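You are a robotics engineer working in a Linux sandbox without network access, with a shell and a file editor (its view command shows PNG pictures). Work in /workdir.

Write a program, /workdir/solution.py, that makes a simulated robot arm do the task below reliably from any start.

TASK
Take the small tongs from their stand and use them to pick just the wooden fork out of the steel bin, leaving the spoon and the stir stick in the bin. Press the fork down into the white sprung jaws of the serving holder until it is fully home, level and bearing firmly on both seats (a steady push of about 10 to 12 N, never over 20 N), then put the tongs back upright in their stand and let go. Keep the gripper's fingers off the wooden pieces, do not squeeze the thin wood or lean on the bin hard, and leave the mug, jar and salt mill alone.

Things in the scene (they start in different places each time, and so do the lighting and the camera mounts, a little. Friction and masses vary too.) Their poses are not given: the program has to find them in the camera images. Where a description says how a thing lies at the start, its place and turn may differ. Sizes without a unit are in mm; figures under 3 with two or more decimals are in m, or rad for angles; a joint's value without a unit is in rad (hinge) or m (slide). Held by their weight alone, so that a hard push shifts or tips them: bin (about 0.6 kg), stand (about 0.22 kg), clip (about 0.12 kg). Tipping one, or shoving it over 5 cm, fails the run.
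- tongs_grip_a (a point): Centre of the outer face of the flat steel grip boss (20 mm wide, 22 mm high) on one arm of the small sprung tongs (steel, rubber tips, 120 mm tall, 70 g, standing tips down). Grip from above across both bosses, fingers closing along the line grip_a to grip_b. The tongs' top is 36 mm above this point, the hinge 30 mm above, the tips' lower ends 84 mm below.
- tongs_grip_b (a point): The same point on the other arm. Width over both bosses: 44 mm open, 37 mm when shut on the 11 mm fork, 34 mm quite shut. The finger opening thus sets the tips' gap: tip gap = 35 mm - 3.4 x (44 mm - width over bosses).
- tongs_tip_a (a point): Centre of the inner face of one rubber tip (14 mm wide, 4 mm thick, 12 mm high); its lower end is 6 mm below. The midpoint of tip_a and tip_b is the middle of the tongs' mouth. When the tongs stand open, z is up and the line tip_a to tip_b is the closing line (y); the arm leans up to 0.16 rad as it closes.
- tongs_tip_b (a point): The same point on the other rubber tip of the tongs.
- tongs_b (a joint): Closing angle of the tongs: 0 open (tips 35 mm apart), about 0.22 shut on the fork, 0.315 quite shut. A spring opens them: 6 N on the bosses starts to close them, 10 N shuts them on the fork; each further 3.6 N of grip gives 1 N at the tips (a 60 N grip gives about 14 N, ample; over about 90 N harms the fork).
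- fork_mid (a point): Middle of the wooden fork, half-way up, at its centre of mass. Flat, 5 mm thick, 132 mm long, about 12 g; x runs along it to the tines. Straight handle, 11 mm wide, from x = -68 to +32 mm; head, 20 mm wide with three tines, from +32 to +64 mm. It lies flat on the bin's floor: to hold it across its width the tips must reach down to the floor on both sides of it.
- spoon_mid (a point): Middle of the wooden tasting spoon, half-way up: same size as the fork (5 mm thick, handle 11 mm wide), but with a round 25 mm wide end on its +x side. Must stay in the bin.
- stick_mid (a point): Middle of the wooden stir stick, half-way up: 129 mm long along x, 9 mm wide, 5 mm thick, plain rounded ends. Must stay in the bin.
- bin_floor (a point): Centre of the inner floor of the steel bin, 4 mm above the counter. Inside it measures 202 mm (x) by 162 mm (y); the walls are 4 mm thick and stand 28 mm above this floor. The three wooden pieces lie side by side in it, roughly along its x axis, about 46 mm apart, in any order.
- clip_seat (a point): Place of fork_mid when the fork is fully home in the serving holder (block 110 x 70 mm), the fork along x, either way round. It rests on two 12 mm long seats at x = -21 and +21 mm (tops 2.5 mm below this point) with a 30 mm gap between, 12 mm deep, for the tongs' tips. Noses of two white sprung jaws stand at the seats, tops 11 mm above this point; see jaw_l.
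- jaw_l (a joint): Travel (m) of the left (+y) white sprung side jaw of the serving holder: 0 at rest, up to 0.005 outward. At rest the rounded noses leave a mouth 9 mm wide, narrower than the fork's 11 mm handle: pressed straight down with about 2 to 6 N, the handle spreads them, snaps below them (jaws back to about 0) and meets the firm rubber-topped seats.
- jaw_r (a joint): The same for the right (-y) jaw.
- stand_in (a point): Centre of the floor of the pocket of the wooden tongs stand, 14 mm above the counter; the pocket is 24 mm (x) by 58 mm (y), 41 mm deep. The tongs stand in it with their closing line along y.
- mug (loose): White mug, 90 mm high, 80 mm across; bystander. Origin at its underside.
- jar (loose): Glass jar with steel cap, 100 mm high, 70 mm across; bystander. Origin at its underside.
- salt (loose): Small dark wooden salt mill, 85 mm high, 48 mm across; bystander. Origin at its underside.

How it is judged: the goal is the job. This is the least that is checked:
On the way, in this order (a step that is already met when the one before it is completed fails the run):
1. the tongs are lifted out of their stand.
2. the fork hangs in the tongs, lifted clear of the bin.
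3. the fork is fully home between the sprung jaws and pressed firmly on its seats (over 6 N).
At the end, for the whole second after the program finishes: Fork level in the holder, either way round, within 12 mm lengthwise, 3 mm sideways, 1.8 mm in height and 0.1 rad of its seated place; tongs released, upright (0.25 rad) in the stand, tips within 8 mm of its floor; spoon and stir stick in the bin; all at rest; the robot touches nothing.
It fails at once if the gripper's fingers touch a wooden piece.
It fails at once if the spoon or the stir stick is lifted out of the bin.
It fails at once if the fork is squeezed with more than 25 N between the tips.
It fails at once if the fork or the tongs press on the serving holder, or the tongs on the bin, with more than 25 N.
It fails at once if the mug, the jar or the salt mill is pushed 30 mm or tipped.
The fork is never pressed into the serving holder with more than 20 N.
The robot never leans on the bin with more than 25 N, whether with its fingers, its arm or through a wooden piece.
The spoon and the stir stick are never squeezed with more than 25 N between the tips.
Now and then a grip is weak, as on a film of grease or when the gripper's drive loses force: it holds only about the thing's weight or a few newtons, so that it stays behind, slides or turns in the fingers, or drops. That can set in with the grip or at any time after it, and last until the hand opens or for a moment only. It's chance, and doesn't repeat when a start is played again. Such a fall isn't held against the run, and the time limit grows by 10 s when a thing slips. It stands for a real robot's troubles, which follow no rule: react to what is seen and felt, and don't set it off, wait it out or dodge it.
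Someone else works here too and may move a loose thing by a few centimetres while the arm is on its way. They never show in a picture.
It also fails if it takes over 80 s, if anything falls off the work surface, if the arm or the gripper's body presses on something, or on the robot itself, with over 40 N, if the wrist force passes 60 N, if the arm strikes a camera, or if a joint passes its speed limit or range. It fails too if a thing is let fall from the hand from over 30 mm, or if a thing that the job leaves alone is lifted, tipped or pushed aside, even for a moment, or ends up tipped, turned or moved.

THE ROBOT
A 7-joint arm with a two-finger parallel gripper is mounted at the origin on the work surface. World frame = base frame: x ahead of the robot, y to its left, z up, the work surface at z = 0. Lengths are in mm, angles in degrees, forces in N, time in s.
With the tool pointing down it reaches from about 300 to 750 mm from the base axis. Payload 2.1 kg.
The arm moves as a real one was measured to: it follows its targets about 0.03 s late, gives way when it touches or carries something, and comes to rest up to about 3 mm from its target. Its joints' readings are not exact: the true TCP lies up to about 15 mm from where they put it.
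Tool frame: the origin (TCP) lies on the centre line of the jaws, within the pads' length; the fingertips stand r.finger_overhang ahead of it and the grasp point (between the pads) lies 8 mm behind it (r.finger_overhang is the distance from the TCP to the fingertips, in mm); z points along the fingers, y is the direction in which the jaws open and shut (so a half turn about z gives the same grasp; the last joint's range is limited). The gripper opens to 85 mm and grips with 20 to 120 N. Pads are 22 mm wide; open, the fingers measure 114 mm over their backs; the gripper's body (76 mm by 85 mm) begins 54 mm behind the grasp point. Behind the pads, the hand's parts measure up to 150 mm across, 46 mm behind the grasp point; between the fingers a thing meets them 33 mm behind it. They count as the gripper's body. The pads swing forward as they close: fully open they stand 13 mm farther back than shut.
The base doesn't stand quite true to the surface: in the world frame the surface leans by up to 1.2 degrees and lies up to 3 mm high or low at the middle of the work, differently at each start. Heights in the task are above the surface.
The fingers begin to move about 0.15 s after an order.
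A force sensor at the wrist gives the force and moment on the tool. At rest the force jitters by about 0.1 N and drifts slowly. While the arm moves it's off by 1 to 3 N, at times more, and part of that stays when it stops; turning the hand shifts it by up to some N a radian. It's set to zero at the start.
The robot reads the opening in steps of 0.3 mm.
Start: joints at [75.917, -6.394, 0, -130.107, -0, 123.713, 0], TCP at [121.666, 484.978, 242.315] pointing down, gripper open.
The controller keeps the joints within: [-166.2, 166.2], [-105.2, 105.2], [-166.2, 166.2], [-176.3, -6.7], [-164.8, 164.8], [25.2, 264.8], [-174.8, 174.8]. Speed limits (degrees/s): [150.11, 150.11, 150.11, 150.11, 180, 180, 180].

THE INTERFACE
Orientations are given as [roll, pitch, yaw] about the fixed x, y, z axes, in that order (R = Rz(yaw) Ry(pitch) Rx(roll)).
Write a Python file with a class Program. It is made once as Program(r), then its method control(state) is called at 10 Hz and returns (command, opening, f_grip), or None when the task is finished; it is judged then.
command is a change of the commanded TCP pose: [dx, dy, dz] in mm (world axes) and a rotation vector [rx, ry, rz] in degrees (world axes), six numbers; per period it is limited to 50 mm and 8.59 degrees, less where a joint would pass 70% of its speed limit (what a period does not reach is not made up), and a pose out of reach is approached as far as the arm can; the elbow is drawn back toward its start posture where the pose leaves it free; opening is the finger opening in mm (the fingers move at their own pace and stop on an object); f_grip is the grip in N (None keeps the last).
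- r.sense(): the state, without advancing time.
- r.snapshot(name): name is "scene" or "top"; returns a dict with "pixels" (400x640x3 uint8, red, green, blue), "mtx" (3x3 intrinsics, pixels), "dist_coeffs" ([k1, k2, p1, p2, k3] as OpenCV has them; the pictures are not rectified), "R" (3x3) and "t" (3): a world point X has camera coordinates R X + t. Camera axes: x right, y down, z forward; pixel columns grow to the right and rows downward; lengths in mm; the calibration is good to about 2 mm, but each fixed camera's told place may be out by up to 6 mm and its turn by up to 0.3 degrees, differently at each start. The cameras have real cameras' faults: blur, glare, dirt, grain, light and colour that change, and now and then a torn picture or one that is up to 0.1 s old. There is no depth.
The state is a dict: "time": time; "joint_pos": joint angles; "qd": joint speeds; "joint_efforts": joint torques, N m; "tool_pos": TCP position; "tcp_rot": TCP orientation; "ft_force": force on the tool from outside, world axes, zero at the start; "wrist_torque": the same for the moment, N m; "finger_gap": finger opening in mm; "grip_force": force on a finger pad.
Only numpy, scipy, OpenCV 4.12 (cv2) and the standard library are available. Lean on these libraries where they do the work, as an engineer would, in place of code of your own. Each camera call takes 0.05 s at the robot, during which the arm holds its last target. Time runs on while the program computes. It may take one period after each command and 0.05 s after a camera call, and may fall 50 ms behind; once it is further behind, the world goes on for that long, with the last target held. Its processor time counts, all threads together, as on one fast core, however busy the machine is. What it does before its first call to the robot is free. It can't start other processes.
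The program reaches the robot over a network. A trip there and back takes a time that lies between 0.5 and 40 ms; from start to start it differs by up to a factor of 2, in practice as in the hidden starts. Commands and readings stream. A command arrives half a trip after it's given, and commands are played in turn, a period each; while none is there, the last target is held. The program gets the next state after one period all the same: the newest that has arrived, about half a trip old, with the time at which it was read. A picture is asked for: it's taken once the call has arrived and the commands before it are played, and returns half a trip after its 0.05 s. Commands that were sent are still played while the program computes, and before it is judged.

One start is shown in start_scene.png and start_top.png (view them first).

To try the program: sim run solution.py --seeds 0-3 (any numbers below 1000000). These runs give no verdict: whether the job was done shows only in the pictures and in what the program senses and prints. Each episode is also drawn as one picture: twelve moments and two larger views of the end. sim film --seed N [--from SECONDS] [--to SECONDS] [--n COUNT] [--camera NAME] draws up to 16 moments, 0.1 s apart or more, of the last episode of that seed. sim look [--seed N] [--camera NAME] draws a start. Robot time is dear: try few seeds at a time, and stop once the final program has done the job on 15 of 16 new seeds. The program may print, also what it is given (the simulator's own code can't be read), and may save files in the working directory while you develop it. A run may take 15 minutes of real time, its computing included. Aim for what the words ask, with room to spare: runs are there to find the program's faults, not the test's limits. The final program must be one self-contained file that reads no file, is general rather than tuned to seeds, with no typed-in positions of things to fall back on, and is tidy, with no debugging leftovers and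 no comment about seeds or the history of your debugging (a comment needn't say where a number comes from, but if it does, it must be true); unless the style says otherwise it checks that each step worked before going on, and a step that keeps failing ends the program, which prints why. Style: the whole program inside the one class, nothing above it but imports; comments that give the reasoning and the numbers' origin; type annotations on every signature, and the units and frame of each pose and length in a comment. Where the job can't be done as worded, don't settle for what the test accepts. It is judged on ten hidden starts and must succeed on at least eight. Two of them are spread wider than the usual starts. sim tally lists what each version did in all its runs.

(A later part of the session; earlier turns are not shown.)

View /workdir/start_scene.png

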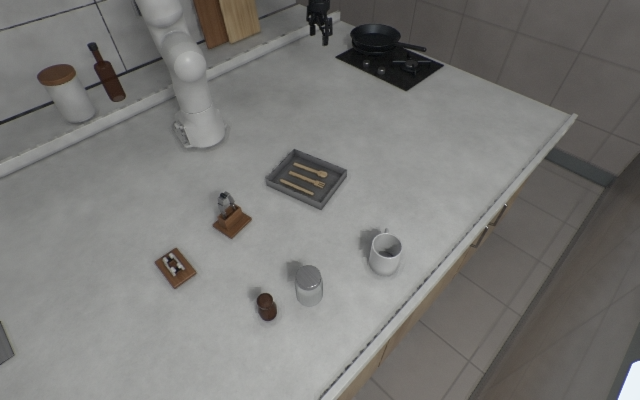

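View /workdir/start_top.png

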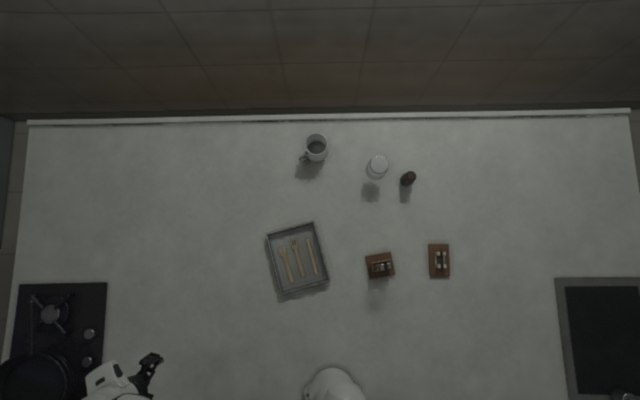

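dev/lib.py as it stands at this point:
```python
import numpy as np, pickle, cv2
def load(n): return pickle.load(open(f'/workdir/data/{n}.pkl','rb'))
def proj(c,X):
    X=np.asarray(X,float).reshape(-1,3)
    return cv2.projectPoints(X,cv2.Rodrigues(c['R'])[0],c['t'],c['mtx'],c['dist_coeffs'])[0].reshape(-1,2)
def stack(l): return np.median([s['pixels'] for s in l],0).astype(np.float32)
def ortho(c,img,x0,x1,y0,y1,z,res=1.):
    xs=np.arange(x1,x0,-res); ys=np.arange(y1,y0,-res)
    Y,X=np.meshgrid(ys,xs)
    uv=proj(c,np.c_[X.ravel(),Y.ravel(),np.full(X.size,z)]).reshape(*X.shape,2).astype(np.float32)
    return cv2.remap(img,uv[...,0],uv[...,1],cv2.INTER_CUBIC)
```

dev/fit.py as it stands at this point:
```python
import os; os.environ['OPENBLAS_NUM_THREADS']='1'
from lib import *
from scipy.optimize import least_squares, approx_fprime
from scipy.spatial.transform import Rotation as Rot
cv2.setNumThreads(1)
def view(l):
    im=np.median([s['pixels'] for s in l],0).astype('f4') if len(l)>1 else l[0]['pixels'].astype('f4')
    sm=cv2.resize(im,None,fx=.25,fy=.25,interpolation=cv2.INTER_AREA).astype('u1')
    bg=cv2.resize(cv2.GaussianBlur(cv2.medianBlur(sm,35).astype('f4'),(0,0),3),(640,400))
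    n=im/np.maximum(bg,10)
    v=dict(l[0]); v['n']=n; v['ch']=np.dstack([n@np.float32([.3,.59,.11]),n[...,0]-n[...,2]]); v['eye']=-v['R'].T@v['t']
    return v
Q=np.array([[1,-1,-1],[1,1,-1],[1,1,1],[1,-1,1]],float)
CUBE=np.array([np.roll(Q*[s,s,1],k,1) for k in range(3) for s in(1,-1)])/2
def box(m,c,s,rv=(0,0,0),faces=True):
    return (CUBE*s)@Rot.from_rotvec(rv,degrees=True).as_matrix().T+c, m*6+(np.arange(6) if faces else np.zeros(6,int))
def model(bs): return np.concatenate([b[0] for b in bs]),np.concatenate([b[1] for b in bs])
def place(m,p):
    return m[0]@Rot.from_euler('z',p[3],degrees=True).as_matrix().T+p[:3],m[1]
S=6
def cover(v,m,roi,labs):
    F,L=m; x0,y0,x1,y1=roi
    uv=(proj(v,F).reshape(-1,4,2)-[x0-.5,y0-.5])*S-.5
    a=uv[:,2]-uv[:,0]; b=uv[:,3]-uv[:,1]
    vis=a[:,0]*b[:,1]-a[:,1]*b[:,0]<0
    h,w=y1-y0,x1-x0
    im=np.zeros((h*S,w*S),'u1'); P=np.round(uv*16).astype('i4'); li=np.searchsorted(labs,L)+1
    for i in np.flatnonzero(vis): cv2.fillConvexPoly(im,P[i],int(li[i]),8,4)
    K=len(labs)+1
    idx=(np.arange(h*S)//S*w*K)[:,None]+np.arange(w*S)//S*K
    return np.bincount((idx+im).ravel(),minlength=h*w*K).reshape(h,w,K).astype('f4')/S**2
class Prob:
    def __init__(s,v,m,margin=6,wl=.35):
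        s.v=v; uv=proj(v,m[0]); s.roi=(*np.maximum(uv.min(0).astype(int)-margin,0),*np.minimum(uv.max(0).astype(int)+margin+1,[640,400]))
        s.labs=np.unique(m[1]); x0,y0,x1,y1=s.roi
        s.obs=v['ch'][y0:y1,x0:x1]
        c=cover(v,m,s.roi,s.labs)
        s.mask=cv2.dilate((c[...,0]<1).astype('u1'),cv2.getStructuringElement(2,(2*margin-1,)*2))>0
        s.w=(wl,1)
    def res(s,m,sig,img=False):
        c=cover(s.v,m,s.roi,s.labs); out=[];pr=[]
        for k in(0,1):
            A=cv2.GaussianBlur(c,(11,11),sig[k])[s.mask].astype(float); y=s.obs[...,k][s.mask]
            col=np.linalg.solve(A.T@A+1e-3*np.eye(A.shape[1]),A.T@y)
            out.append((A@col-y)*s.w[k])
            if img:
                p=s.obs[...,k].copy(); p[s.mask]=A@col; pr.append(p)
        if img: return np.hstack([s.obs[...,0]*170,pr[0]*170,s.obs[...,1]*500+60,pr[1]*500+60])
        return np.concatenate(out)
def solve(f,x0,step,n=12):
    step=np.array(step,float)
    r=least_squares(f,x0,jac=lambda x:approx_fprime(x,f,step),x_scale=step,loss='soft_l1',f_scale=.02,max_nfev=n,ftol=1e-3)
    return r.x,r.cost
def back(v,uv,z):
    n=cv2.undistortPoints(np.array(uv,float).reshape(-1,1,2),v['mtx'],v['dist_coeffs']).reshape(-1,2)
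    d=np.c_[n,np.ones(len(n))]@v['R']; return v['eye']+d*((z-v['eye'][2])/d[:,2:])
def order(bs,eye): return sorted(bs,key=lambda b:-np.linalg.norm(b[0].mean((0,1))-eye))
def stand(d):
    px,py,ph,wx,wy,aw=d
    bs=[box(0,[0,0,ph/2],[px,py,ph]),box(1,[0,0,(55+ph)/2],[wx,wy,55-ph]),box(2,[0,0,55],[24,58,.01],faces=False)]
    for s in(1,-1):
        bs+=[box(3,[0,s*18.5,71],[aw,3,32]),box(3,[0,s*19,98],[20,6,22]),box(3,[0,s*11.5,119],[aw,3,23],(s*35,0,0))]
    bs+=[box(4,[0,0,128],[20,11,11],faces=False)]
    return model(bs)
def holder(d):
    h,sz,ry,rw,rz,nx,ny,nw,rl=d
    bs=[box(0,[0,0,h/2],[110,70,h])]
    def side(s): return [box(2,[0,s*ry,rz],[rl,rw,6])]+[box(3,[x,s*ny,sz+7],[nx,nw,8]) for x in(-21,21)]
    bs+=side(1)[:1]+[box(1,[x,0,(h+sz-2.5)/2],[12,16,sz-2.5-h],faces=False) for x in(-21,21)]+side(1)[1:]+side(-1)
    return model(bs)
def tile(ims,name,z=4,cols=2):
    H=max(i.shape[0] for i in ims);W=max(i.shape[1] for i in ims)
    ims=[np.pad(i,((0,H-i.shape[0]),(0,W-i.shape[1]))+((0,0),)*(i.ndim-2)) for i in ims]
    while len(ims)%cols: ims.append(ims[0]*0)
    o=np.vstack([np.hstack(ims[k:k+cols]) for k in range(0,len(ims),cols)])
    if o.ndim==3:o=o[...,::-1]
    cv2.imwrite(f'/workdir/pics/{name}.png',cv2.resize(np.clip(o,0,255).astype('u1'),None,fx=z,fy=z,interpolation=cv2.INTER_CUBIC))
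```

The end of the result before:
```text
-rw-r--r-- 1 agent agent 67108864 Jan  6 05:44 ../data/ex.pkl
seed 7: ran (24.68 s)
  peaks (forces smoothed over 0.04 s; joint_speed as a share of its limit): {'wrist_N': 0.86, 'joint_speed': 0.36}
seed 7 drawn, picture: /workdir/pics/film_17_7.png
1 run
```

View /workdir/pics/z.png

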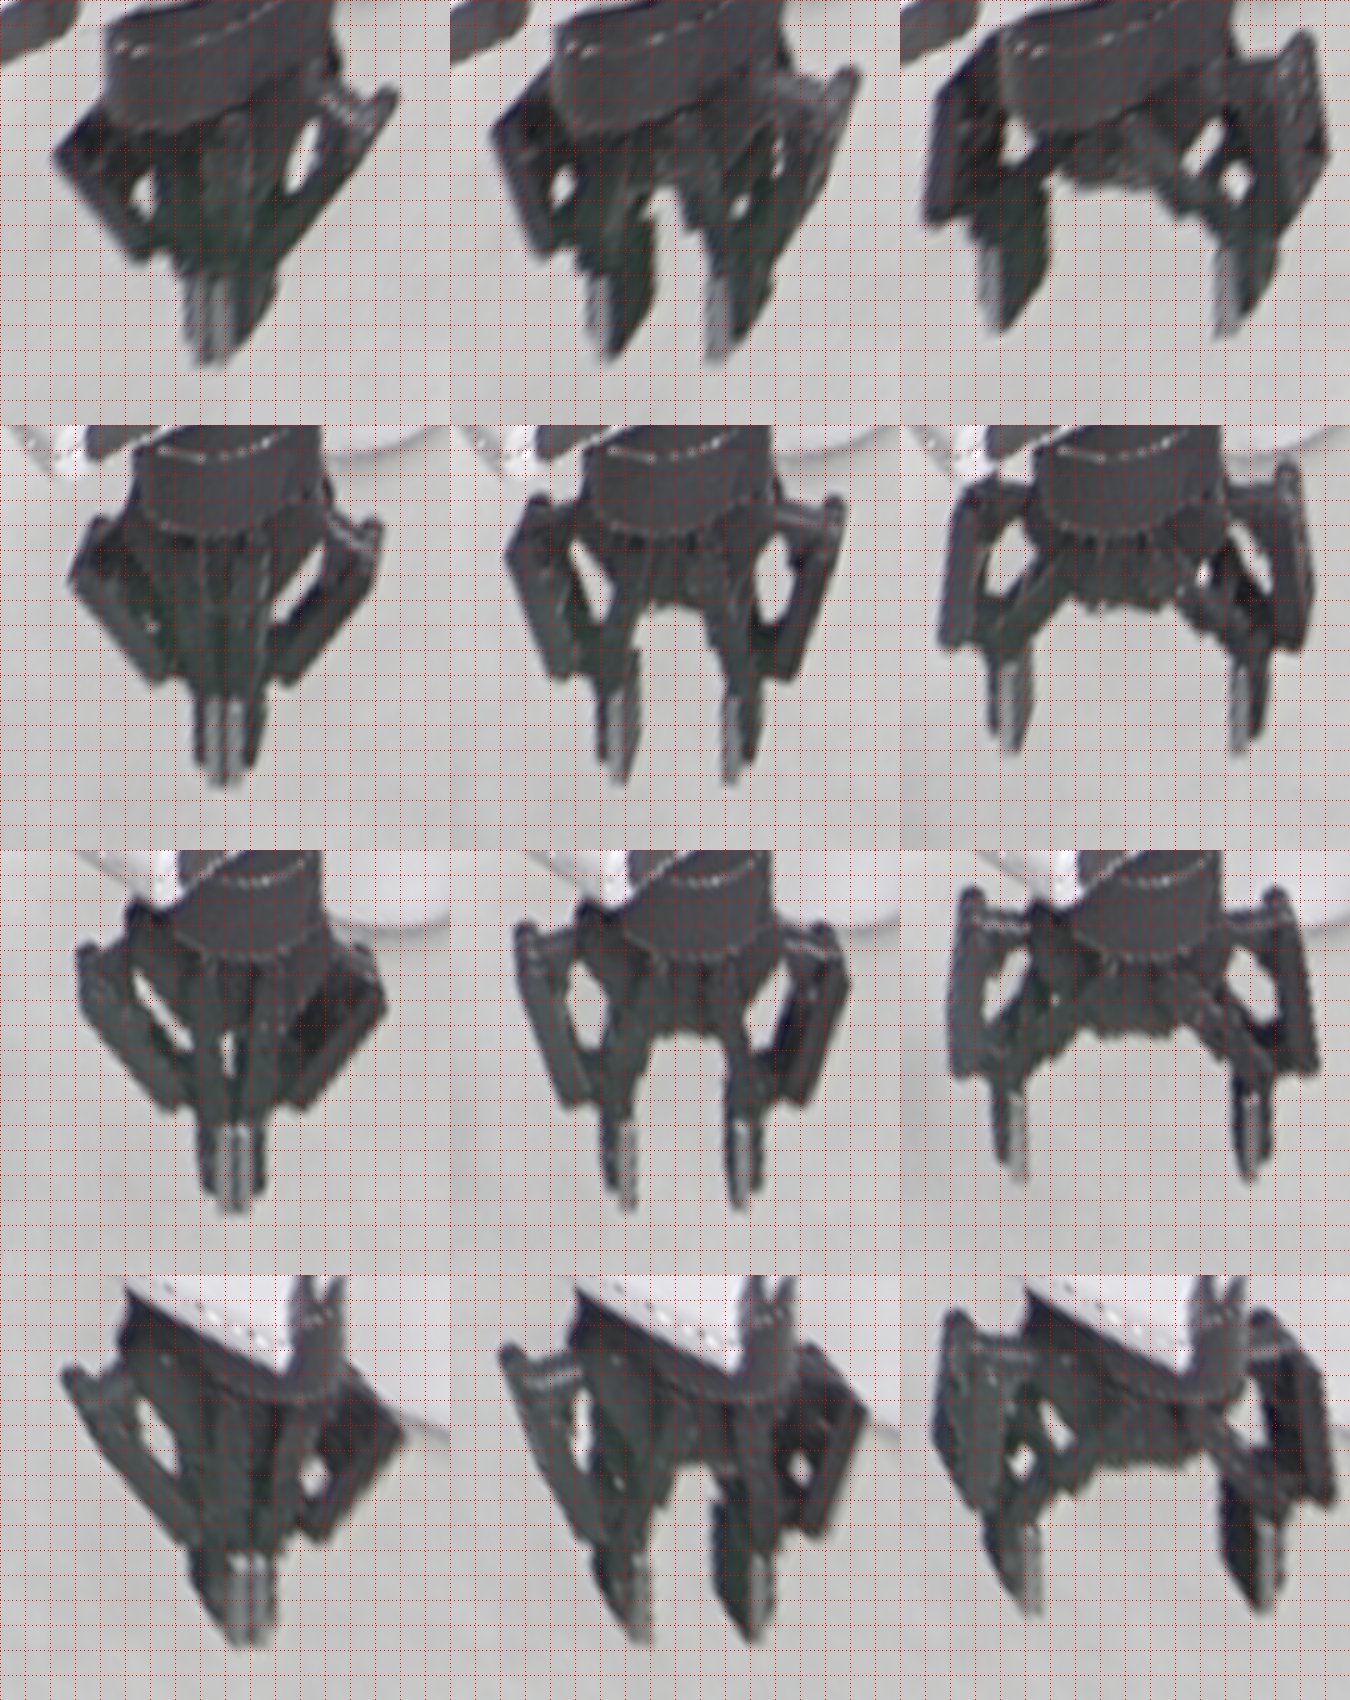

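```bash
cd /workdir/dev; cp ../data/ex.pkl ../data/hand.pkl; cat > c4.py <<'E'
from fit import *
np.set_printoptions(suppress=True,linewidth=200,precision=1)
log,pics=pickle.load(open('../data/hand.pkl','rb'))
def link(m,a,b,w,t,e=0):
    a=np.array(a);b=np.array(b);d=b-a
    return box(m,[0,*(a+b)/2],[w,t,np.linalg.norm(d)+e],(-np.degrees(np.arctan2(d[0],d[1])),0,0),faces=False)
def hand(d,g):
    bw,bt,bz,kw,kt,ky,kz,cw,ct,ce,sw,stt,cy,cz,px,py,pz,dw=d
    vy=g/2-5.7; vz=np.sqrt(57.5**2-vy**2); tip=-11+57.2-vz
    a=np.arctan2(vz,vy)-np.arctan2(44,37)
    bs=[box(0,[0,0,pz+30],[px,py,60],faces=False)]
    for s in(1,-1):
        F=lambda y,z:(s*y,z)
        el=(30.6+cy*np.cos(a)+cz*np.sin(a), 96.9+cz*np.cos(a)-cy*np.sin(a))
        kn=(g/2+ky,tip+kz)
        bs+=[link(0,F(30.6,96.9),F(*el),dw,10),link(0,F(*el),F(*kn),cw,ct,ce),link(0,F(13.2,90.9),F(g/2+7.5,tip+44.5),sw,stt,8),
             link(0,F(*kn),F(g/2+7.5,tip+44.5),kw,kt),box(0,[0,s*(g/2+6.5+bt/2),tip+(bz+44)/2],[bw,bt,44-bz],faces=False),box(1,[0,s*(g/2+3.25),tip+18.75],[22,6.5,37.5])]
    return bs
def put(bs,st,off,eye):
    R=Rot.from_euler('xyz',st['tcp_rot'],degrees=True).as_matrix()@np.diag([1,-1,-1])
    return model(order([(b[0]@R.T+st['tool_pos']+off,b[1]) for b in bs],eye))
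d=np.array([16,7,3,16,12,25.5,51,22,10,10,30,10,31.5,6.,36,50,80,14])
P=[]
for t,st,p in pics:
    v=view(p['scene']); bs=hand(d,st['finger_gap'])
    pr=Prob(v,put(bs,st,0,v['eye']),wl=1); pr.w=(.3,0)
    x0,y0,x1,y1=pr.roi; yy,xx=np.mgrid[y0:y1,x0:x1]
    a,b=proj(v,[st['tool_pos'],st['tool_pos']+[0,0,80]]); 
    pr.mask&=(xx-b[0])*(a-b)[0]+(yy-b[1])*(a-b)[1]>0
    P.append([pr,st,np.array([0,0,.8])])
def r(q,d,x,img=False): return q[0].res(put(hand(d,q[1]['finger_gap']),q[1],np.r_[x[:2],0],q[0].v['eye']),[x[2],1],img)
x=np.array([0,0,.8])
x,c=solve(lambda x:np.concatenate([r(q,d,x) for q in P]),x,[.7,.7,.1]);print(x,c)
for it in range(4):
    z,c=solve(lambda z:np.concatenate([r(q,z[3:],z[:3]) for q in P]),np.r_[x,d],[.7,.7,.1]+[1]*len(d)); x=z[:3];d=z[3:];print(x,d,c)
for q in P: q[2],c=solve(lambda x:r(q,d,x),x+[2,-2,0],[.7,.7,.1],20)
print(np.array([q[2] for q in P]).T)
tile([(lambda i:i[:,:i.shape[1]//2])(r(q,d,q[2],True)) for q in P],'z',3,3)
E
python3 c4.py
cat > c5.py <<'E'
from fit import *
ims=[]
for i in (2,3,7,10):
    d=load(f's{i}'); v=view(d['scene'])
    P={2:(510,200),3:(650,135),7:(630,145),10:(575,195)}[i]
    ims.append(ortho(v,v['n'],P[0]-100,P[0]+100,P[1]-90,P[1]+90,9,.4)*190)
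for a in ims: a[::25,::4]=(255,0,0);a[::4,::25]=(255,0,0)
tile(ims,'h',1,4)
E
python3 c5.py
```

View /workdir/pics/z.png

View /workdir/pics/h.png

```text
[-1.6  2.2  0.8] 7.988916933277864
[-2.6  2.7  0.5] [14.   5.8  8.6  8.9 15.1 24.6 48.7 23.6 10.9  6.7 25.2 11.2 32.7 -0.3 35.8 56.7 70.3  9. ] 4.421915681684549
[-2.7  2.7  0.5] [14.1  5.8  8.6 10.3 13.6 24.6 48.9 23.9 10.8  7.1 25.1 11.1 32.8 -0.3 33.9 55.5 69.1  9.2] 4.385470640031307
[-2.6  2.7  0.5] [13.9  5.8  8.6 10.5 13.4 24.6 48.9 23.9 10.8  6.8 25.1 11.2 32.7 -0.1 33.8 55.9 69.1  9.4] 4.383077138646494
[-2.6  2.7  0.5] [14.   5.8  8.6 10.5 13.4 24.6 48.9 23.9 10.8  6.8 25.1 11.2 32.7 -0.2 33.8 55.8 69.1  9.3] 4.381889038423501
[[-2.6 -3.6 -3.5 -2.3 -2.5 -2.2 -2.3 -2.1 -1.8 -2.2 -2.7 -2.8 -2.8 -3.3 -3.3]
 [ 3.   2.9  2.5  2.8  2.8  2.2  2.6  2.7  2.7  2.3  2.9  2.9  2.5  2.6  2.7]
 [ 0.5  0.6  0.6  0.5  0.5  0.5  0.5  0.5  0.5  0.5  0.6  0.5  0.5  0.5  0.5]]
```

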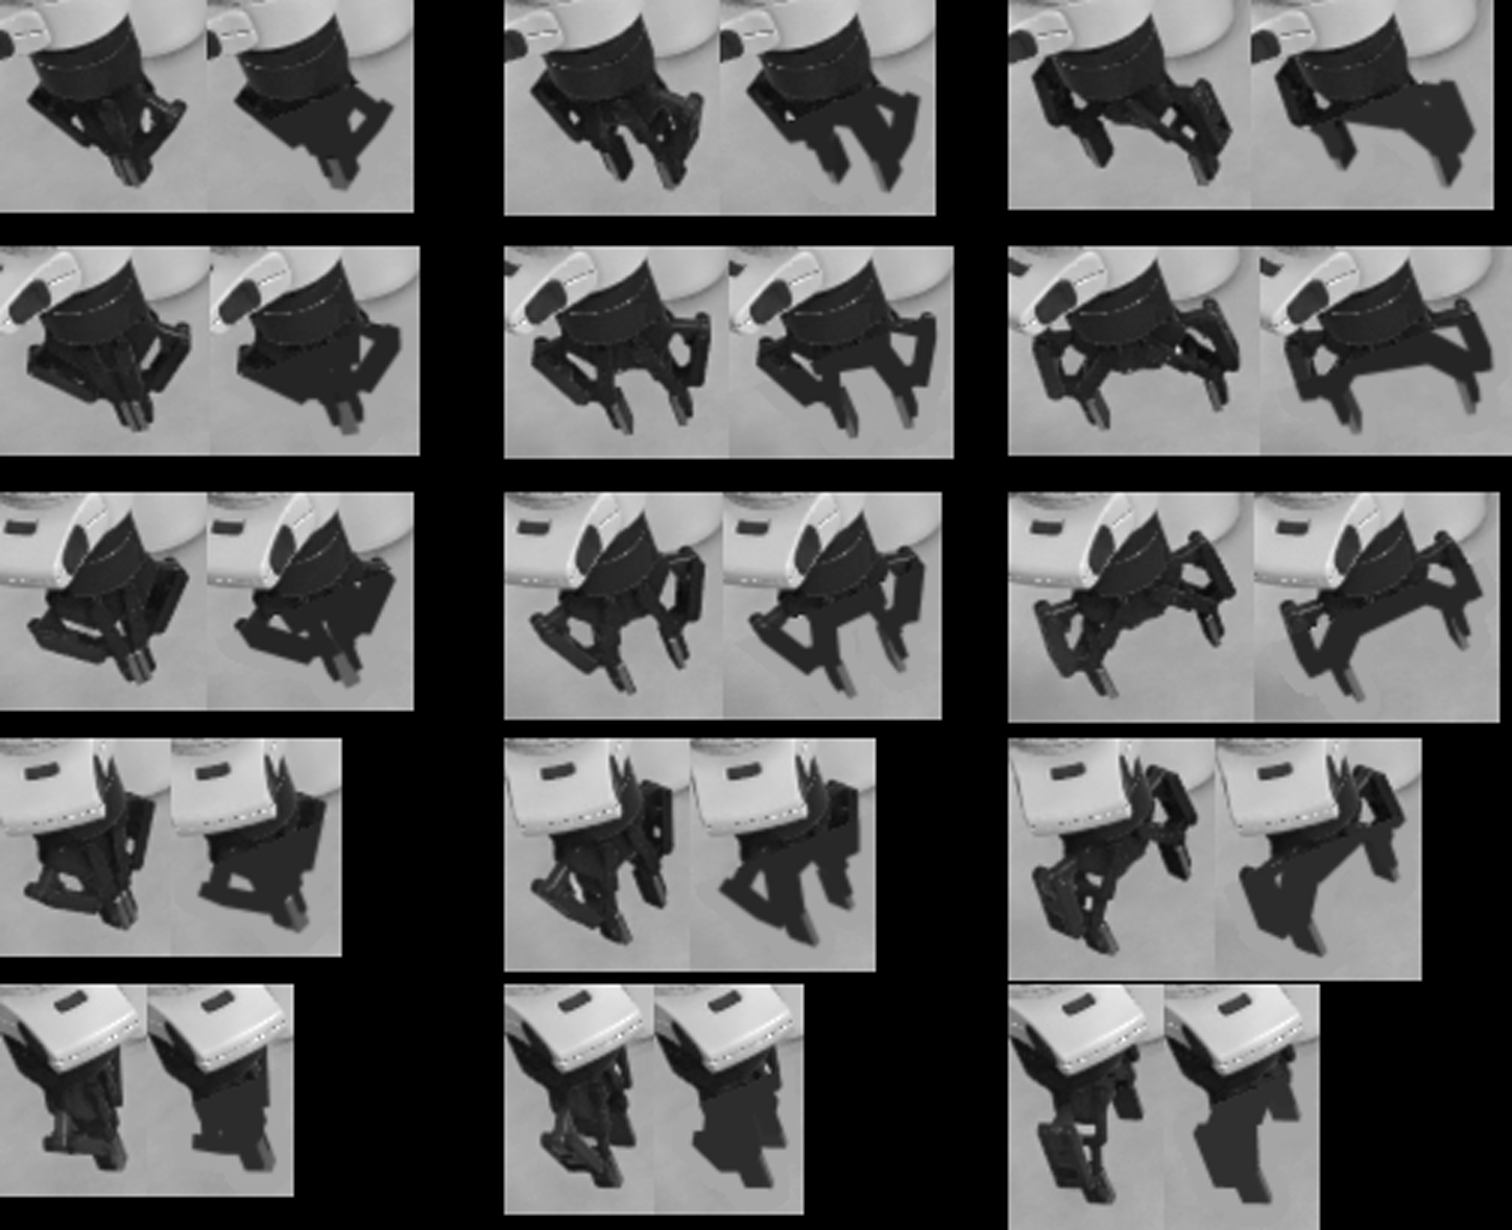

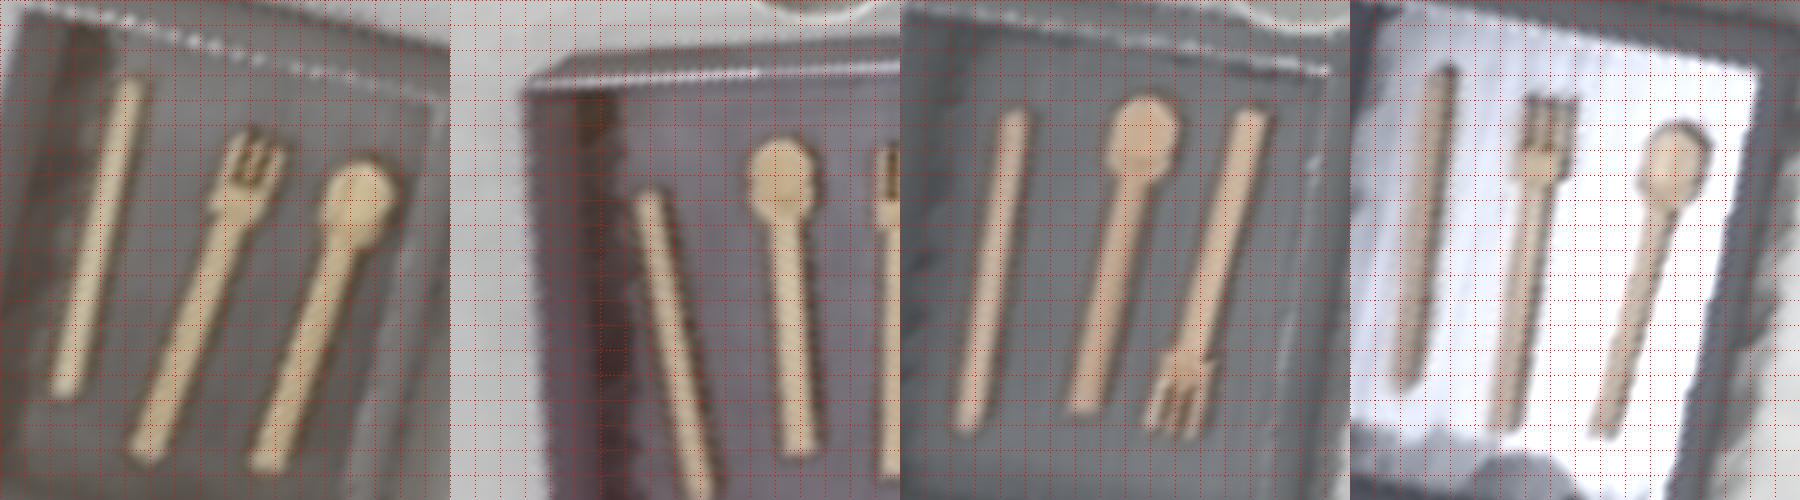

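```bash
cd /workdir/dev; cat > a_head.py <<'E'
from collections.abc import Callable, Generator
from itertools import permutations
from typing import Any

import cv2
import numpy as np
from scipy.optimize import approx_fprime, least_squares
from scipy.spatial.transform import Rotation


class Program:
    """Fetch the tongs, carry the fork from the bin to the holder, press it home, put the tongs back.

    Units: mm, degrees, N, s; px for pixels.

    Frames:
      robot frame  what the arm's readings say; up to 15 mm off the truth.
      seen frame   the world as the scene camera's calibration has it, with the counter at z = 0.
                   All things are located in it. A pose is [x, y, z, yaw].
      hand frame   origin at the TCP, z up the hand, y along the closing line.

    Neither cameras nor arm are true enough for the holder's 9 mm mouth, so their errors are made
    to cancel: hand and target are located in the same scene picture, by fitting box models to
    it, and the one thing that a picture can't tell, the height, is found by touch.
    """

    Array = np.ndarray
    View = dict[str, Any]                 # a snapshot, plus "layers" (see look) and "eye"
    Model = tuple[Array, Array]           # box faces [n, 6, 4, 3] in mm, and their labels [n, 6]
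    Steps = Generator[Array, None, Any]   # yields one command per control period

    class Setback(Exception):
        """A step did not work, but the job can be taken up again."""

    class GiveUp(Exception):
        """The job can't go on."""

    # Materials, and their rough [brightness, warmth] in the pictures (the counter is [1, 0]).
    PLATE, TOWER, POCKET, SEAT, RAIL, POST, NOSE, ARM_A, ARM_B, SHOULDER, HINGE, RUBBER, WOOD, BLACK, PAD = range(15)
    COLOURS = np.array([[.5, .3], [.45, .25], [.25, .12], [.2, 0], [.9, 0], [.8, 0], [1, 0], [.65, 0], [.65, 0],
                        [.75, 0], [.5, 0], [.2, 0], [.95, .27], [.2, 0], [.4, 0]])
    BLUR = {"scene": (0.8, 1.4), "top": (1.1, 2.5)}   # px, of the two layers; fitted to trial pictures
    FINE = 5                                          # models are drawn at 5 x 5 samples a pixel
    # Ground plans for the coarse search, as rectangles (length, width, warmth), and their height; mm.
    PLANS = {"stand": ([(80, 90, 1), (24, 58, 0)], 20), "holder": ([(110, 70, 1), (54, 34, .3)], 12),
             "piece": ([(130, 12, 1)], 8)}
    AREA = (220, 860, -600, 600)   # mm, seen frame: x and y range searched; the arm's reach with a margin
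E
cat > c_vision.py <<'E'

    # ------------------------------------------------------------------ box models

    @staticmethod
    def box(material: int, centre: tuple, size: tuple, roll: float = 0, shaded: bool = True) -> Model:
        """A box (mm), rolled about x (degrees). Each face of a shaded box gets its own colour."""
        square = np.array([[1, -1, -1], [1, 1, -1], [1, 1, 1], [1, -1, 1]]) / 2
        cube = np.array([np.roll(square * [s, s, 1], axis, 1) for axis in range(3) for s in (1, -1)])
        faces = (cube * size) @ Rotation.from_euler("x", roll, degrees=True).as_matrix().T + centre
        return faces[None], 6 * material + np.arange(6)[None] * shaded

    def bar(self, material: int, a: tuple, b: tuple, width: float, thick: float, shaded: bool = False) -> Model:
        """A bar from a to b, both (y, z) in mm; its width lies along x."""
        dy, dz = np.subtract(b, a)
        return self.box(material, (0, *np.add(a, b) / 2), (width, thick, np.hypot(dy, dz)),
                        -np.degrees(np.arctan2(dy, dz)), shaded)

    @staticmethod
    def join(*models: Model) -> Model:
        return np.concatenate([m[0] for m in models]), np.concatenate([m[1] for m in models])

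    @staticmethod
    def place(model: Model, pose: Array | tuple, pitch: float = 0) -> Model:
        """Pitch a model about its own y axis (degrees), then put it at a pose of the parent frame."""
        turn = Rotation.from_euler("yz", [pitch, pose[3]], degrees=True).as_matrix()
        return model[0] @ turn.T + np.asarray(pose[:3]), model[1]

    def make_models(self) -> dict[str, Model]:
        """Rigid things, in mm, origin under the middle. Sizes the task leaves out come from trial pictures."""
        box = self.box
        holder = [box(self.PLATE, (0, 0, 6), (110, 70, 12))]
        for s in (1, -1):
            holder += [box(self.SEAT, (21 * s, 0, 18), (12, 22, 12), shaded=False),
                       *[box(self.RAIL, (x, 14.3 * s, 15.2), (18, 5, 6)) for x in (-18, 0, 18)],
                       *[box(self.POST, (x, 13.3 * s, 25), (12, 4, 12)) for x in (-21, 21)],
                       *[box(self.NOSE, (x, 9.2 * s, 33), (12, 9.4, 9.4)) for x in (-21, 21)]]
        stand = [box(self.PLATE, (0, 0, 4.7), (80, 90, 9.4)), box(self.TOWER, (0, 0, 32.2), (33, 67, 45.6)),
                 box(self.POCKET, (0, 0, 55), (24, 58, .01), shaded=False)]

        def wood(x0: float, x1: float, width: float, y: float = 0) -> Program.Model:
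            return box(self.WOOD, ((x0 + x1) / 2, y, 2.5), (x1 - x0, width, 5))

        # Long parts come in short lengths, so that they sort well by depth.
        handle = [wood(x, x + 20, 11) for x in range(-68, 32, 20)]
        fork = handle + [wood(32, 44, 20)] + [wood(44, 64, 4, y) for y in (-8, 0, 8)]
        spoon = handle + [wood(x, x + 4, 25 * np.sqrt(1 - ((x - 46) / 16.5) ** 2)) for x in range(32, 64, 4)]
        parts = {"holder": holder, "stand": stand, "fork": fork, "spoon": spoon, "stick": [wood(-66, 62, 9)]}
        return {name: self.join(*boxes) for name, boxes in parts.items()}

    def tongs_model(self, width: float, length: float = 84) -> Model:
        """The tongs at a width over the bosses, down to a length below them; origin between the bosses; mm."""
        boss, tip = width / 2, (35 - 3.4 * (44 - width)) / 2 + 2
        parts = [self.box(self.HINGE, (0, 0, 30), (20, 11, 11), shaded=False)]
        for s, steel in ((1, self.ARM_A), (-1, self.ARM_B)):
            def on_arm(depth: float) -> tuple[float, float]:
                return s * np.interp(depth, [0, 84], [boss - 3, tip]), -depth
            cuts = np.linspace(11, min(length, 72), 4)
            parts += [self.bar(self.SHOULDER, (s * 6, 29), (s * (boss - 3), 10), 14, 3, True),
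                      self.box(steel, (0, s * (boss - 2.2), 0), (20, 4.4, 22)),
                      *[self.bar(steel, on_arm(b), on_arm(a), 14, 3, True) for a, b in zip(cuts, cuts[1:])]]
            if length > 72:
                parts.append(self.bar(self.RUBBER, on_arm(84), on_arm(72), 14, 4))
        return self.join(*parts)

    def hand_model(self) -> Model:
        """The gripper at its present opening (hand frame, mm): parallelogram links, fitted to trial pictures."""
        half = self.state["finger_gap"] / 2
        out = half - 5.7
        down = np.sqrt(57.5 ** 2 - out ** 2)
        tip = 57.2 - down - self.r.finger_overhang
        swing = np.arctan2(down, out) - np.arctan2(44, 37)
        parts = [self.box(self.BLACK, (0, 0, 99), (34, 56, 60), shaded=False)]
        for s in (1, -1):
            elbow = np.array([s * (30.6 + 32.7 * np.cos(swing)), 96.9 - 32.7 * np.sin(swing)])
            knuckle, root = np.array([s * (half + 24.6), tip + 49]), (s * (half + 7.5), tip + 44.5)
            extra = 0.06 * (knuckle - elbow)
            parts += [self.bar(self.BLACK, (s * 30.6, 96.9), elbow, 9, 10),
                      self.bar(self.BLACK, elbow - extra, knuckle + extra, 24, 11),
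                      self.bar(self.BLACK, (s * 13.2, 90.9), (s * (half + 7.5), tip + 41), 25, 11),
                      self.bar(self.BLACK, knuckle, root, 10.5, 13.4),
                      self.box(self.BLACK, (0, s * (half + 9.4), tip + 26.3), (14, 5.8, 35.4), shaded=False),
                      self.box(self.PAD, (0, s * (half + 3.25), tip + 18.75), (22, 6.5, 37.5))]
        return self.join(*parts)

    # ------------------------------------------------------------------ pictures

    def look(self, camera: str = "scene") -> View:
        """Brightness and warmth (red minus blue) relative to the counter around each pixel.

        Warmth shows wood only: shadows, steel and the arm are grey.
        """
        shots = [self.r.snapshot(camera) for _ in range(3)]   # their median drops a torn or stale one
        a, b, c = (shot["pixels"] for shot in shots)
        pixels = np.maximum(np.minimum(a, b), np.minimum(np.maximum(a, b), c))
        small = cv2.medianBlur(cv2.resize(pixels, None, fx=.25, fy=.25, interpolation=cv2.INTER_AREA), 35)
        counter = cv2.resize(cv2.GaussianBlur(small.astype(np.float32), (0, 0), 3), pixels.shape[1::-1])
        view = dict(shots[0], camera=camera)
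        view["layers"] = cv2.transform(pixels / np.maximum(counter, 10), np.array([[.3, .59, .11], [1, 0, -1]]))
        view["eye"] = -view["R"].T @ view["t"]   # mm, the camera's place
        return view

    @staticmethod
    def project(view: View, points: Array) -> Array:
        """Pixels [..., 2] of points [..., 3] (mm, seen frame)."""
        pixels, _ = cv2.projectPoints(np.asarray(points, float).reshape(-1, 3), cv2.Rodrigues(view["R"])[0],
                                      view["t"], view["mtx"], view["dist_coeffs"])
        return pixels.reshape(*np.shape(points)[:-1], 2)

    def plan_view(self, view: View, area: tuple, z: float, cell: float) -> Array:
        """The layers on the plane at height z over (x0, x1, y0, y1); rows run along y, columns along x; mm."""
        xs, ys = np.arange(area[0], area[1], cell), np.arange(area[2], area[3], cell)
        lens, turn = view["mtx"], view["R"]
        to_camera = np.c_[turn[:, 0] * cell, turn[:, 1] * cell, turn @ [xs[0], ys[0], z] + view["t"]]
        maps = cv2.initUndistortRectifyMap(lens, view["dist_coeffs"], np.linalg.inv(to_camera), np.eye(3),
                                           (len(xs), len(ys)), cv2.CV_32FC1)
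        return cv2.remap(view["layers"], *maps, cv2.INTER_LINEAR, borderValue=(1, 0))

    def search(self, views: list[View], kind: str, count: int, area: tuple = AREA) -> list[Array]:
        """Rough poses (seen frame) of the best matches to a ground plan, best first."""
        rectangles, z = self.PLANS[kind]
        cell, half = 3, 26   # mm a cell, about a pixel; cells from a template's centre to its edge
        area = np.add(area, cell * half * np.array([-1, 1, -1, 1]))
        warmths = [self.plan_view(view, area, z, cell)[..., 1].copy() for view in views]
        x, y = np.meshgrid(*[cell * np.arange(-half, half + 1.)] * 2)
        yaws = np.arange(-90, 90, 7.5 if kind == "piece" else 15)
        scores = []
        for yaw in np.radians(yaws):
            along, across = abs(x * np.cos(yaw) + y * np.sin(yaw)), abs(y * np.cos(yaw) - x * np.sin(yaw))
            template = np.zeros(x.shape, np.float32)
            for length, width, warmth in rectangles:
                template[(along < length / 2) & (across < width / 2)] = warmth
            window = ((along < rectangles[0][0] / 2 + 12) & (across < rectangles[0][1] / 2 + 14)).astype(np.float32)
            template = cv2.GaussianBlur(template, (0, 0), 1.3)
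            template = (template - np.average(template, weights=window)) * window
            template, window = template / np.linalg.norm(template), window / window.sum()
            total = 0
            for n, image in enumerate(warmths):
                match, mean, square = (cv2.matchTemplate(i, k, cv2.TM_CCORR) for i, k in (
                    (image, template), (image, window), (image ** 2, window)))
                # Normalised correlation, with a floor under the contrast so that noise can't score.
                score = match * np.sqrt(window.max() / (abs(square - mean ** 2) + .015 ** 2))
                # The first view sets the position; the other may disagree with it by some 10 mm.
                total = total + (cv2.dilate(score, np.ones((7, 7))) if n else score)
            scores.append(total)
        best, which = np.max(scores, 0), np.argmax(scores, 0)
        poses = []
        for _ in range(count):
            row, col = np.unravel_index(best.argmax(), best.shape)
            yaw = yaws[which[row, col]]
            poses.append(np.array([area[0] + cell * (col + half), area[2] + cell * (row + half), 0, yaw]))
            size = (rectangles[0][0] * 1.6 / cell, (rectangles[0][1] + 25) / cell)
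            cv2.fillConvexPoly(best, cv2.boxPoints(((int(col), int(row)), size, yaw)).astype(np.int32), -1)
        return poses

    def draw(self, view: View, model: Model, window: tuple, labels: Array) -> Array:
        """The share of each pixel of a window (x, y, w, h; px) that the background and each label cover."""
        faces, names = model
        x, y, w, h = window
        depth = np.linalg.norm(faces.mean((1, 2)) - view["eye"], axis=1)
        material = names[:, 0] // 6
        order = np.argsort(np.where(material <= self.POCKET, material - 1e5, -depth))   # bases, then far to near
        quads = (self.project(view, faces[order]).reshape(-1, 4, 2) - [x - .5, y - .5]) * self.FINE - .5
        a, b = quads[:, 2] - quads[:, 0], quads[:, 3] - quads[:, 1]
        facing = a[:, 0] * b[:, 1] < a[:, 1] * b[:, 0]
        canvas = np.zeros((h * self.FINE, w * self.FINE), np.uint8)
        inks = np.searchsorted(labels, names[order].ravel()[facing]) + 1
        for quad, ink in zip(np.round(quads[facing] * 16).astype(np.int32), inks.tolist()):
            cv2.fillConvexPoly(canvas, quad, ink, shift=4)
        n = len(labels) + 1
        bins = (np.arange(h * self.FINE) // self.FINE * w * n)[:, None] + np.arange(w * self.FINE) // self.FINE * n
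        counts = np.bincount((bins + canvas).ravel(), minlength=h * w * n)
        return counts.reshape(h, w, n).astype(np.float32) / self.FINE ** 2

    def surround(self, view: View, model: Model, margin: int) -> tuple[tuple, Array]:
        """A window (x, y, w, h; px) around a model, and the mask of its pixels within a margin (px) of it."""
        corners = self.project(view, model[0]).reshape(-1, 2).astype(int)
        low = np.maximum(corners.min(0) - margin, 0)
        high = np.minimum(corners.max(0) + margin + 2, view["layers"].shape[1::-1])
        if min(high - low) <= 2 * margin:
            raise self.Setback("something that I need to see is outside the picture")
        window = (*low, *(high - low))
        shape = (self.draw(view, model, window, np.unique(model[1]))[..., 0] < 1).astype(np.uint8)
        return window, cv2.dilate(shape, cv2.getStructuringElement(cv2.MORPH_ELLIPSE, (2 * margin + 1,) * 2)) > 0

    def fit(self, view: View, build: Callable[[Array], Model], start: Array, region: tuple[tuple, Array],
            rounds: int = 10, backdrop: bool = False) -> tuple[Array, float, float]:
        """Adjust a model's parameters (mm and degrees) until it looks like the picture within a region.

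        The faces' colours are solved for at each try, so the light does not matter. With backdrop,
        the first picture stands in for whatever lies behind the model. Returns the parameters,
        the remaining cost, and the share of the region's contrast that the model explains.
        """
        (x, y, w, h), mask = region
        labels = np.unique(build(start)[1])
        seen = view["layers"][y:y + h, x:x + w][mask]
        behind = self.first["layers"][y:y + h, x:x + w][mask] - [1, 0]
        usual = np.r_[[[1, 0]], self.COLOURS[labels // 6], [[1, 1]]]
        weights = (0.3, 1)   # brightness has three times the contrast, and shadows and glints in it

        def residuals(params: np.ndarray) -> np.ndarray:
            cover = self.draw(view, build(params), region[0], labels)
            out = []
            for layer, blur in enumerate(self.BLUR[view["camera"]]):
                mix = cv2.GaussianBlur(cover, (int(2.2 * blur) * 2 + 3,) * 2, blur)[mask]
                mix = np.c_[mix, mix[:, 0] * behind[:, layer] * backdrop]
                miss = seen[:, layer] - mix @ usual[:, layer]
                # The ridge keeps tiny faces near their usual colour.
                change = np.linalg.solve(mix.T @ mix + 0.3 * np.eye(len(usual)), mix.T @ miss)
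                out.append(weights[layer] * (mix @ change - miss))
            return np.concatenate(out)

        start = np.asarray(start, float)
        # Differences over 0.8 mm or degrees: about one drawing sample.
        result = least_squares(lambda d: residuals(start + 5 * d), 0 * start,
                               lambda d: approx_fprime(d, lambda e: residuals(start + 5 * e), 0.16),
                               loss="soft_l1", f_scale=0.02, ftol=3e-3, xtol=None, max_nfev=rounds)
        explained = 1 - np.sum(result.fun ** 2) / np.sum(((seen - seen.mean(0)) * weights) ** 2)
        return start + 5 * result.x, result.cost, explained

    # ------------------------------------------------------------------ finding things

    def locate(self, view: View, model: Model, pose: Array, margin: int = 5, passes: int = 2) -> tuple[Array, float]:
        """Refine a level thing's pose (seen frame) at a fixed height; also returns the share explained."""
        for _ in range(passes):
            (x, y, yaw), _, explained = self.fit(
                view, lambda p: self.place(model, (p[0], p[1], pose[2], p[2])), pose[[0, 1, 3]],
                self.surround(view, self.place(model, pose), margin))
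            pose, before = np.array([x, y, pose[2], yaw]), pose
            if np.linalg.norm(pose - before) < 4:
                break
        return pose, explained

    def find_stations(self, scene: View, top: View) -> None:
        """Locate the stand and the holder, and learn how far the two cameras disagree."""
        models = {"stand": self.loaded_stand, "holder": self.models["holder"]}
        fits = {name: [(*self.locate(scene, model, pose), pose) for pose in self.search([top, scene], name, 2)]
                for name, model in models.items()}
        # Their plans are much alike, so take the best pair of fits that are not the same thing.
        pairs = [(a, b) for a in fits["stand"] for b in fits["holder"] if np.linalg.norm(a[0][:2] - b[0][:2]) > 70]
        pair = max(pairs, key=lambda p: p[0][1] + p[1][1], default=None)
        if pair is None or min(pair[0][1], pair[1][1]) < 0.6:
            raise self.Setback("I can't make out the stand and the holder")
        for (name, model), (pose, _, rough) in zip(models.items(), pair):
            self.poses[name] = pose
            self.top_shift[name] = (pose - self.locate(top, model, rough)[0])[:2]

    def find_fork(self, scene: View, top: View) -> None:
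        """Locate the three wooden pieces and tell which is the fork, and which way its tines point."""
        names = ("fork", "spoon", "stick")
        rough = [pose + [0, 0, self.BIN_FLOOR, 0] for pose in self.search([top, scene], "piece", 6)
                 if all(np.linalg.norm(pose[:2] - self.poses[n][:2]) > 65 for n in ("stand", "holder"))][:3]
        if len(rough) < 3:
            raise self.Setback("I can't make out three wooden pieces")
        costs, poses = np.zeros((3, 3, 2)), np.zeros((3, 3, 2, 2, 4))   # piece, name, way round(, camera, pose)
        for i, guess in enumerate(rough):
            for c, view in enumerate((top, scene)):
                start = guess + np.r_[self.top_shift["stand"] * c, 0, 0]
                line, _ = self.locate(view, self.models["stick"], start, margin=4)
                ways = [line, line + [0, 0, 0, 180]]
                region = self.surround(view, self.join(*[self.place(self.models["spoon"], w) for w in ways]), 2)
                for j, name in enumerate(names):
                    for k, way in enumerate(ways):
                        p, cost, _ = self.fit(view, lambda q: self.place(self.models[name], (*q[:2], way[2], q[2])),
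                                              way[[0, 1, 3]], region, rounds=3)
                        poses[i, j, k, c] = p[0], p[1], way[2], p[2]
                        costs[i, j, k] += np.log(cost)   # logarithms: a noisy view counts for less
        ranked = sorted(permutations(range(3)), key=lambda o: costs.min(2)[o, range(3)].sum())
        self.dbg = costs - costs.min((1,2))[:,None,None], ranked[0]
        for j, (name, i) in enumerate(zip(names, ranked[0])):
            from_top, self.poses[name] = poses[i, j, costs[i, j].argmin()]
            self.top_shift[name] = (self.poses[name] - from_top)[:2]
E
cat > t1.py <<'E'
import os; os.environ['OPENBLAS_NUM_THREADS']='1'
import time,sys
from lib import *
cv2.setNumThreads(1)
np.set_printoptions(suppress=True,linewidth=200,precision=1)
exec(open('a_head.py').read()+open('c_vision.py').read())
class R:
    finger_overhang=11
    def __init__(s,d): s.d=d;s.i=0
    def snapshot(s,c): s.i+=1; return s.d[c][s.i%len(s.d[c])]
from fit import tile
ims=[]
for i in range(12):
    p=Program(); p.r=R(load(f's{i}')); p.BIN_FLOOR=4; p.models=p.make_models(); p.poses={};p.top_shift={}
    p.loaded_stand=p.join(p.models['stand'],p.place(p.tongs_model(44,43),(0,0,98,0)))
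    t=time.time(); sc=p.first=p.look(); top=p.look('top'); t1=time.time(); p.find_stations(sc,top); t2=time.time();p.find_fork(sc,top)
    print(i,np.round([t1-t,t2-t1,time.time()-t2],2)*10,p.poses['stand'],p.poses['holder'],p.poses['fork'],*p.top_shift.values())
    print('    ',(p.dbg[0][list(p.dbg[1])].reshape(3,6)*10).tolist().__repr__()[:0],*(p.dbg[0][list(p.dbg[1])].reshape(3,6)*10))
    im=cv2.resize(sc['pixels'],None,fx=4,fy=4,interpolation=cv2.INTER_CUBIC)
    for n,c in(('fork',(255,0,0)),('spoon',(0,255,0))):
        f=p.place(p.models[n],p.poses[n])[0][:,4]
        cv2.polylines(im,((p.project(sc,f)+.5)*4).astype('i4'),True,c)
    u,v=(p.project(sc,np.mean([p.poses[n][:3] for n in('fork','spoon','stick')],0))*4).astype(int); ims.append(im[v-130:v+130,u-160:u+160])
tile(ims,'z',1.4,4)
E
python3 t1.py
```

View /workdir/pics/z.png

```text
Traceback (most recent call last):
  File "/workdir/dev/t1.py", line 16, in <module>
    t=time.time(); sc=p.first=p.look(); top=p.look('top'); t1=time.time(); p.find_stations(sc,top); t2=time.time();p.find_fork(sc,top)
                                                                           ~~~~~~~~~~~~~~~^^^^^^^^
  File "<string>", line 283, in find_stations
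  File "<string>", line 199, in search
cv2.error: OpenCV(4.12.0) :-1: error: (-5:Bad argument) in function 'boxPoints'
> Overload resolution failed:
>  - Argument ''box' angle' can not be safely parsed to 'float'
>  - Argument ''box' angle' can not be safely parsed to 'float'
```

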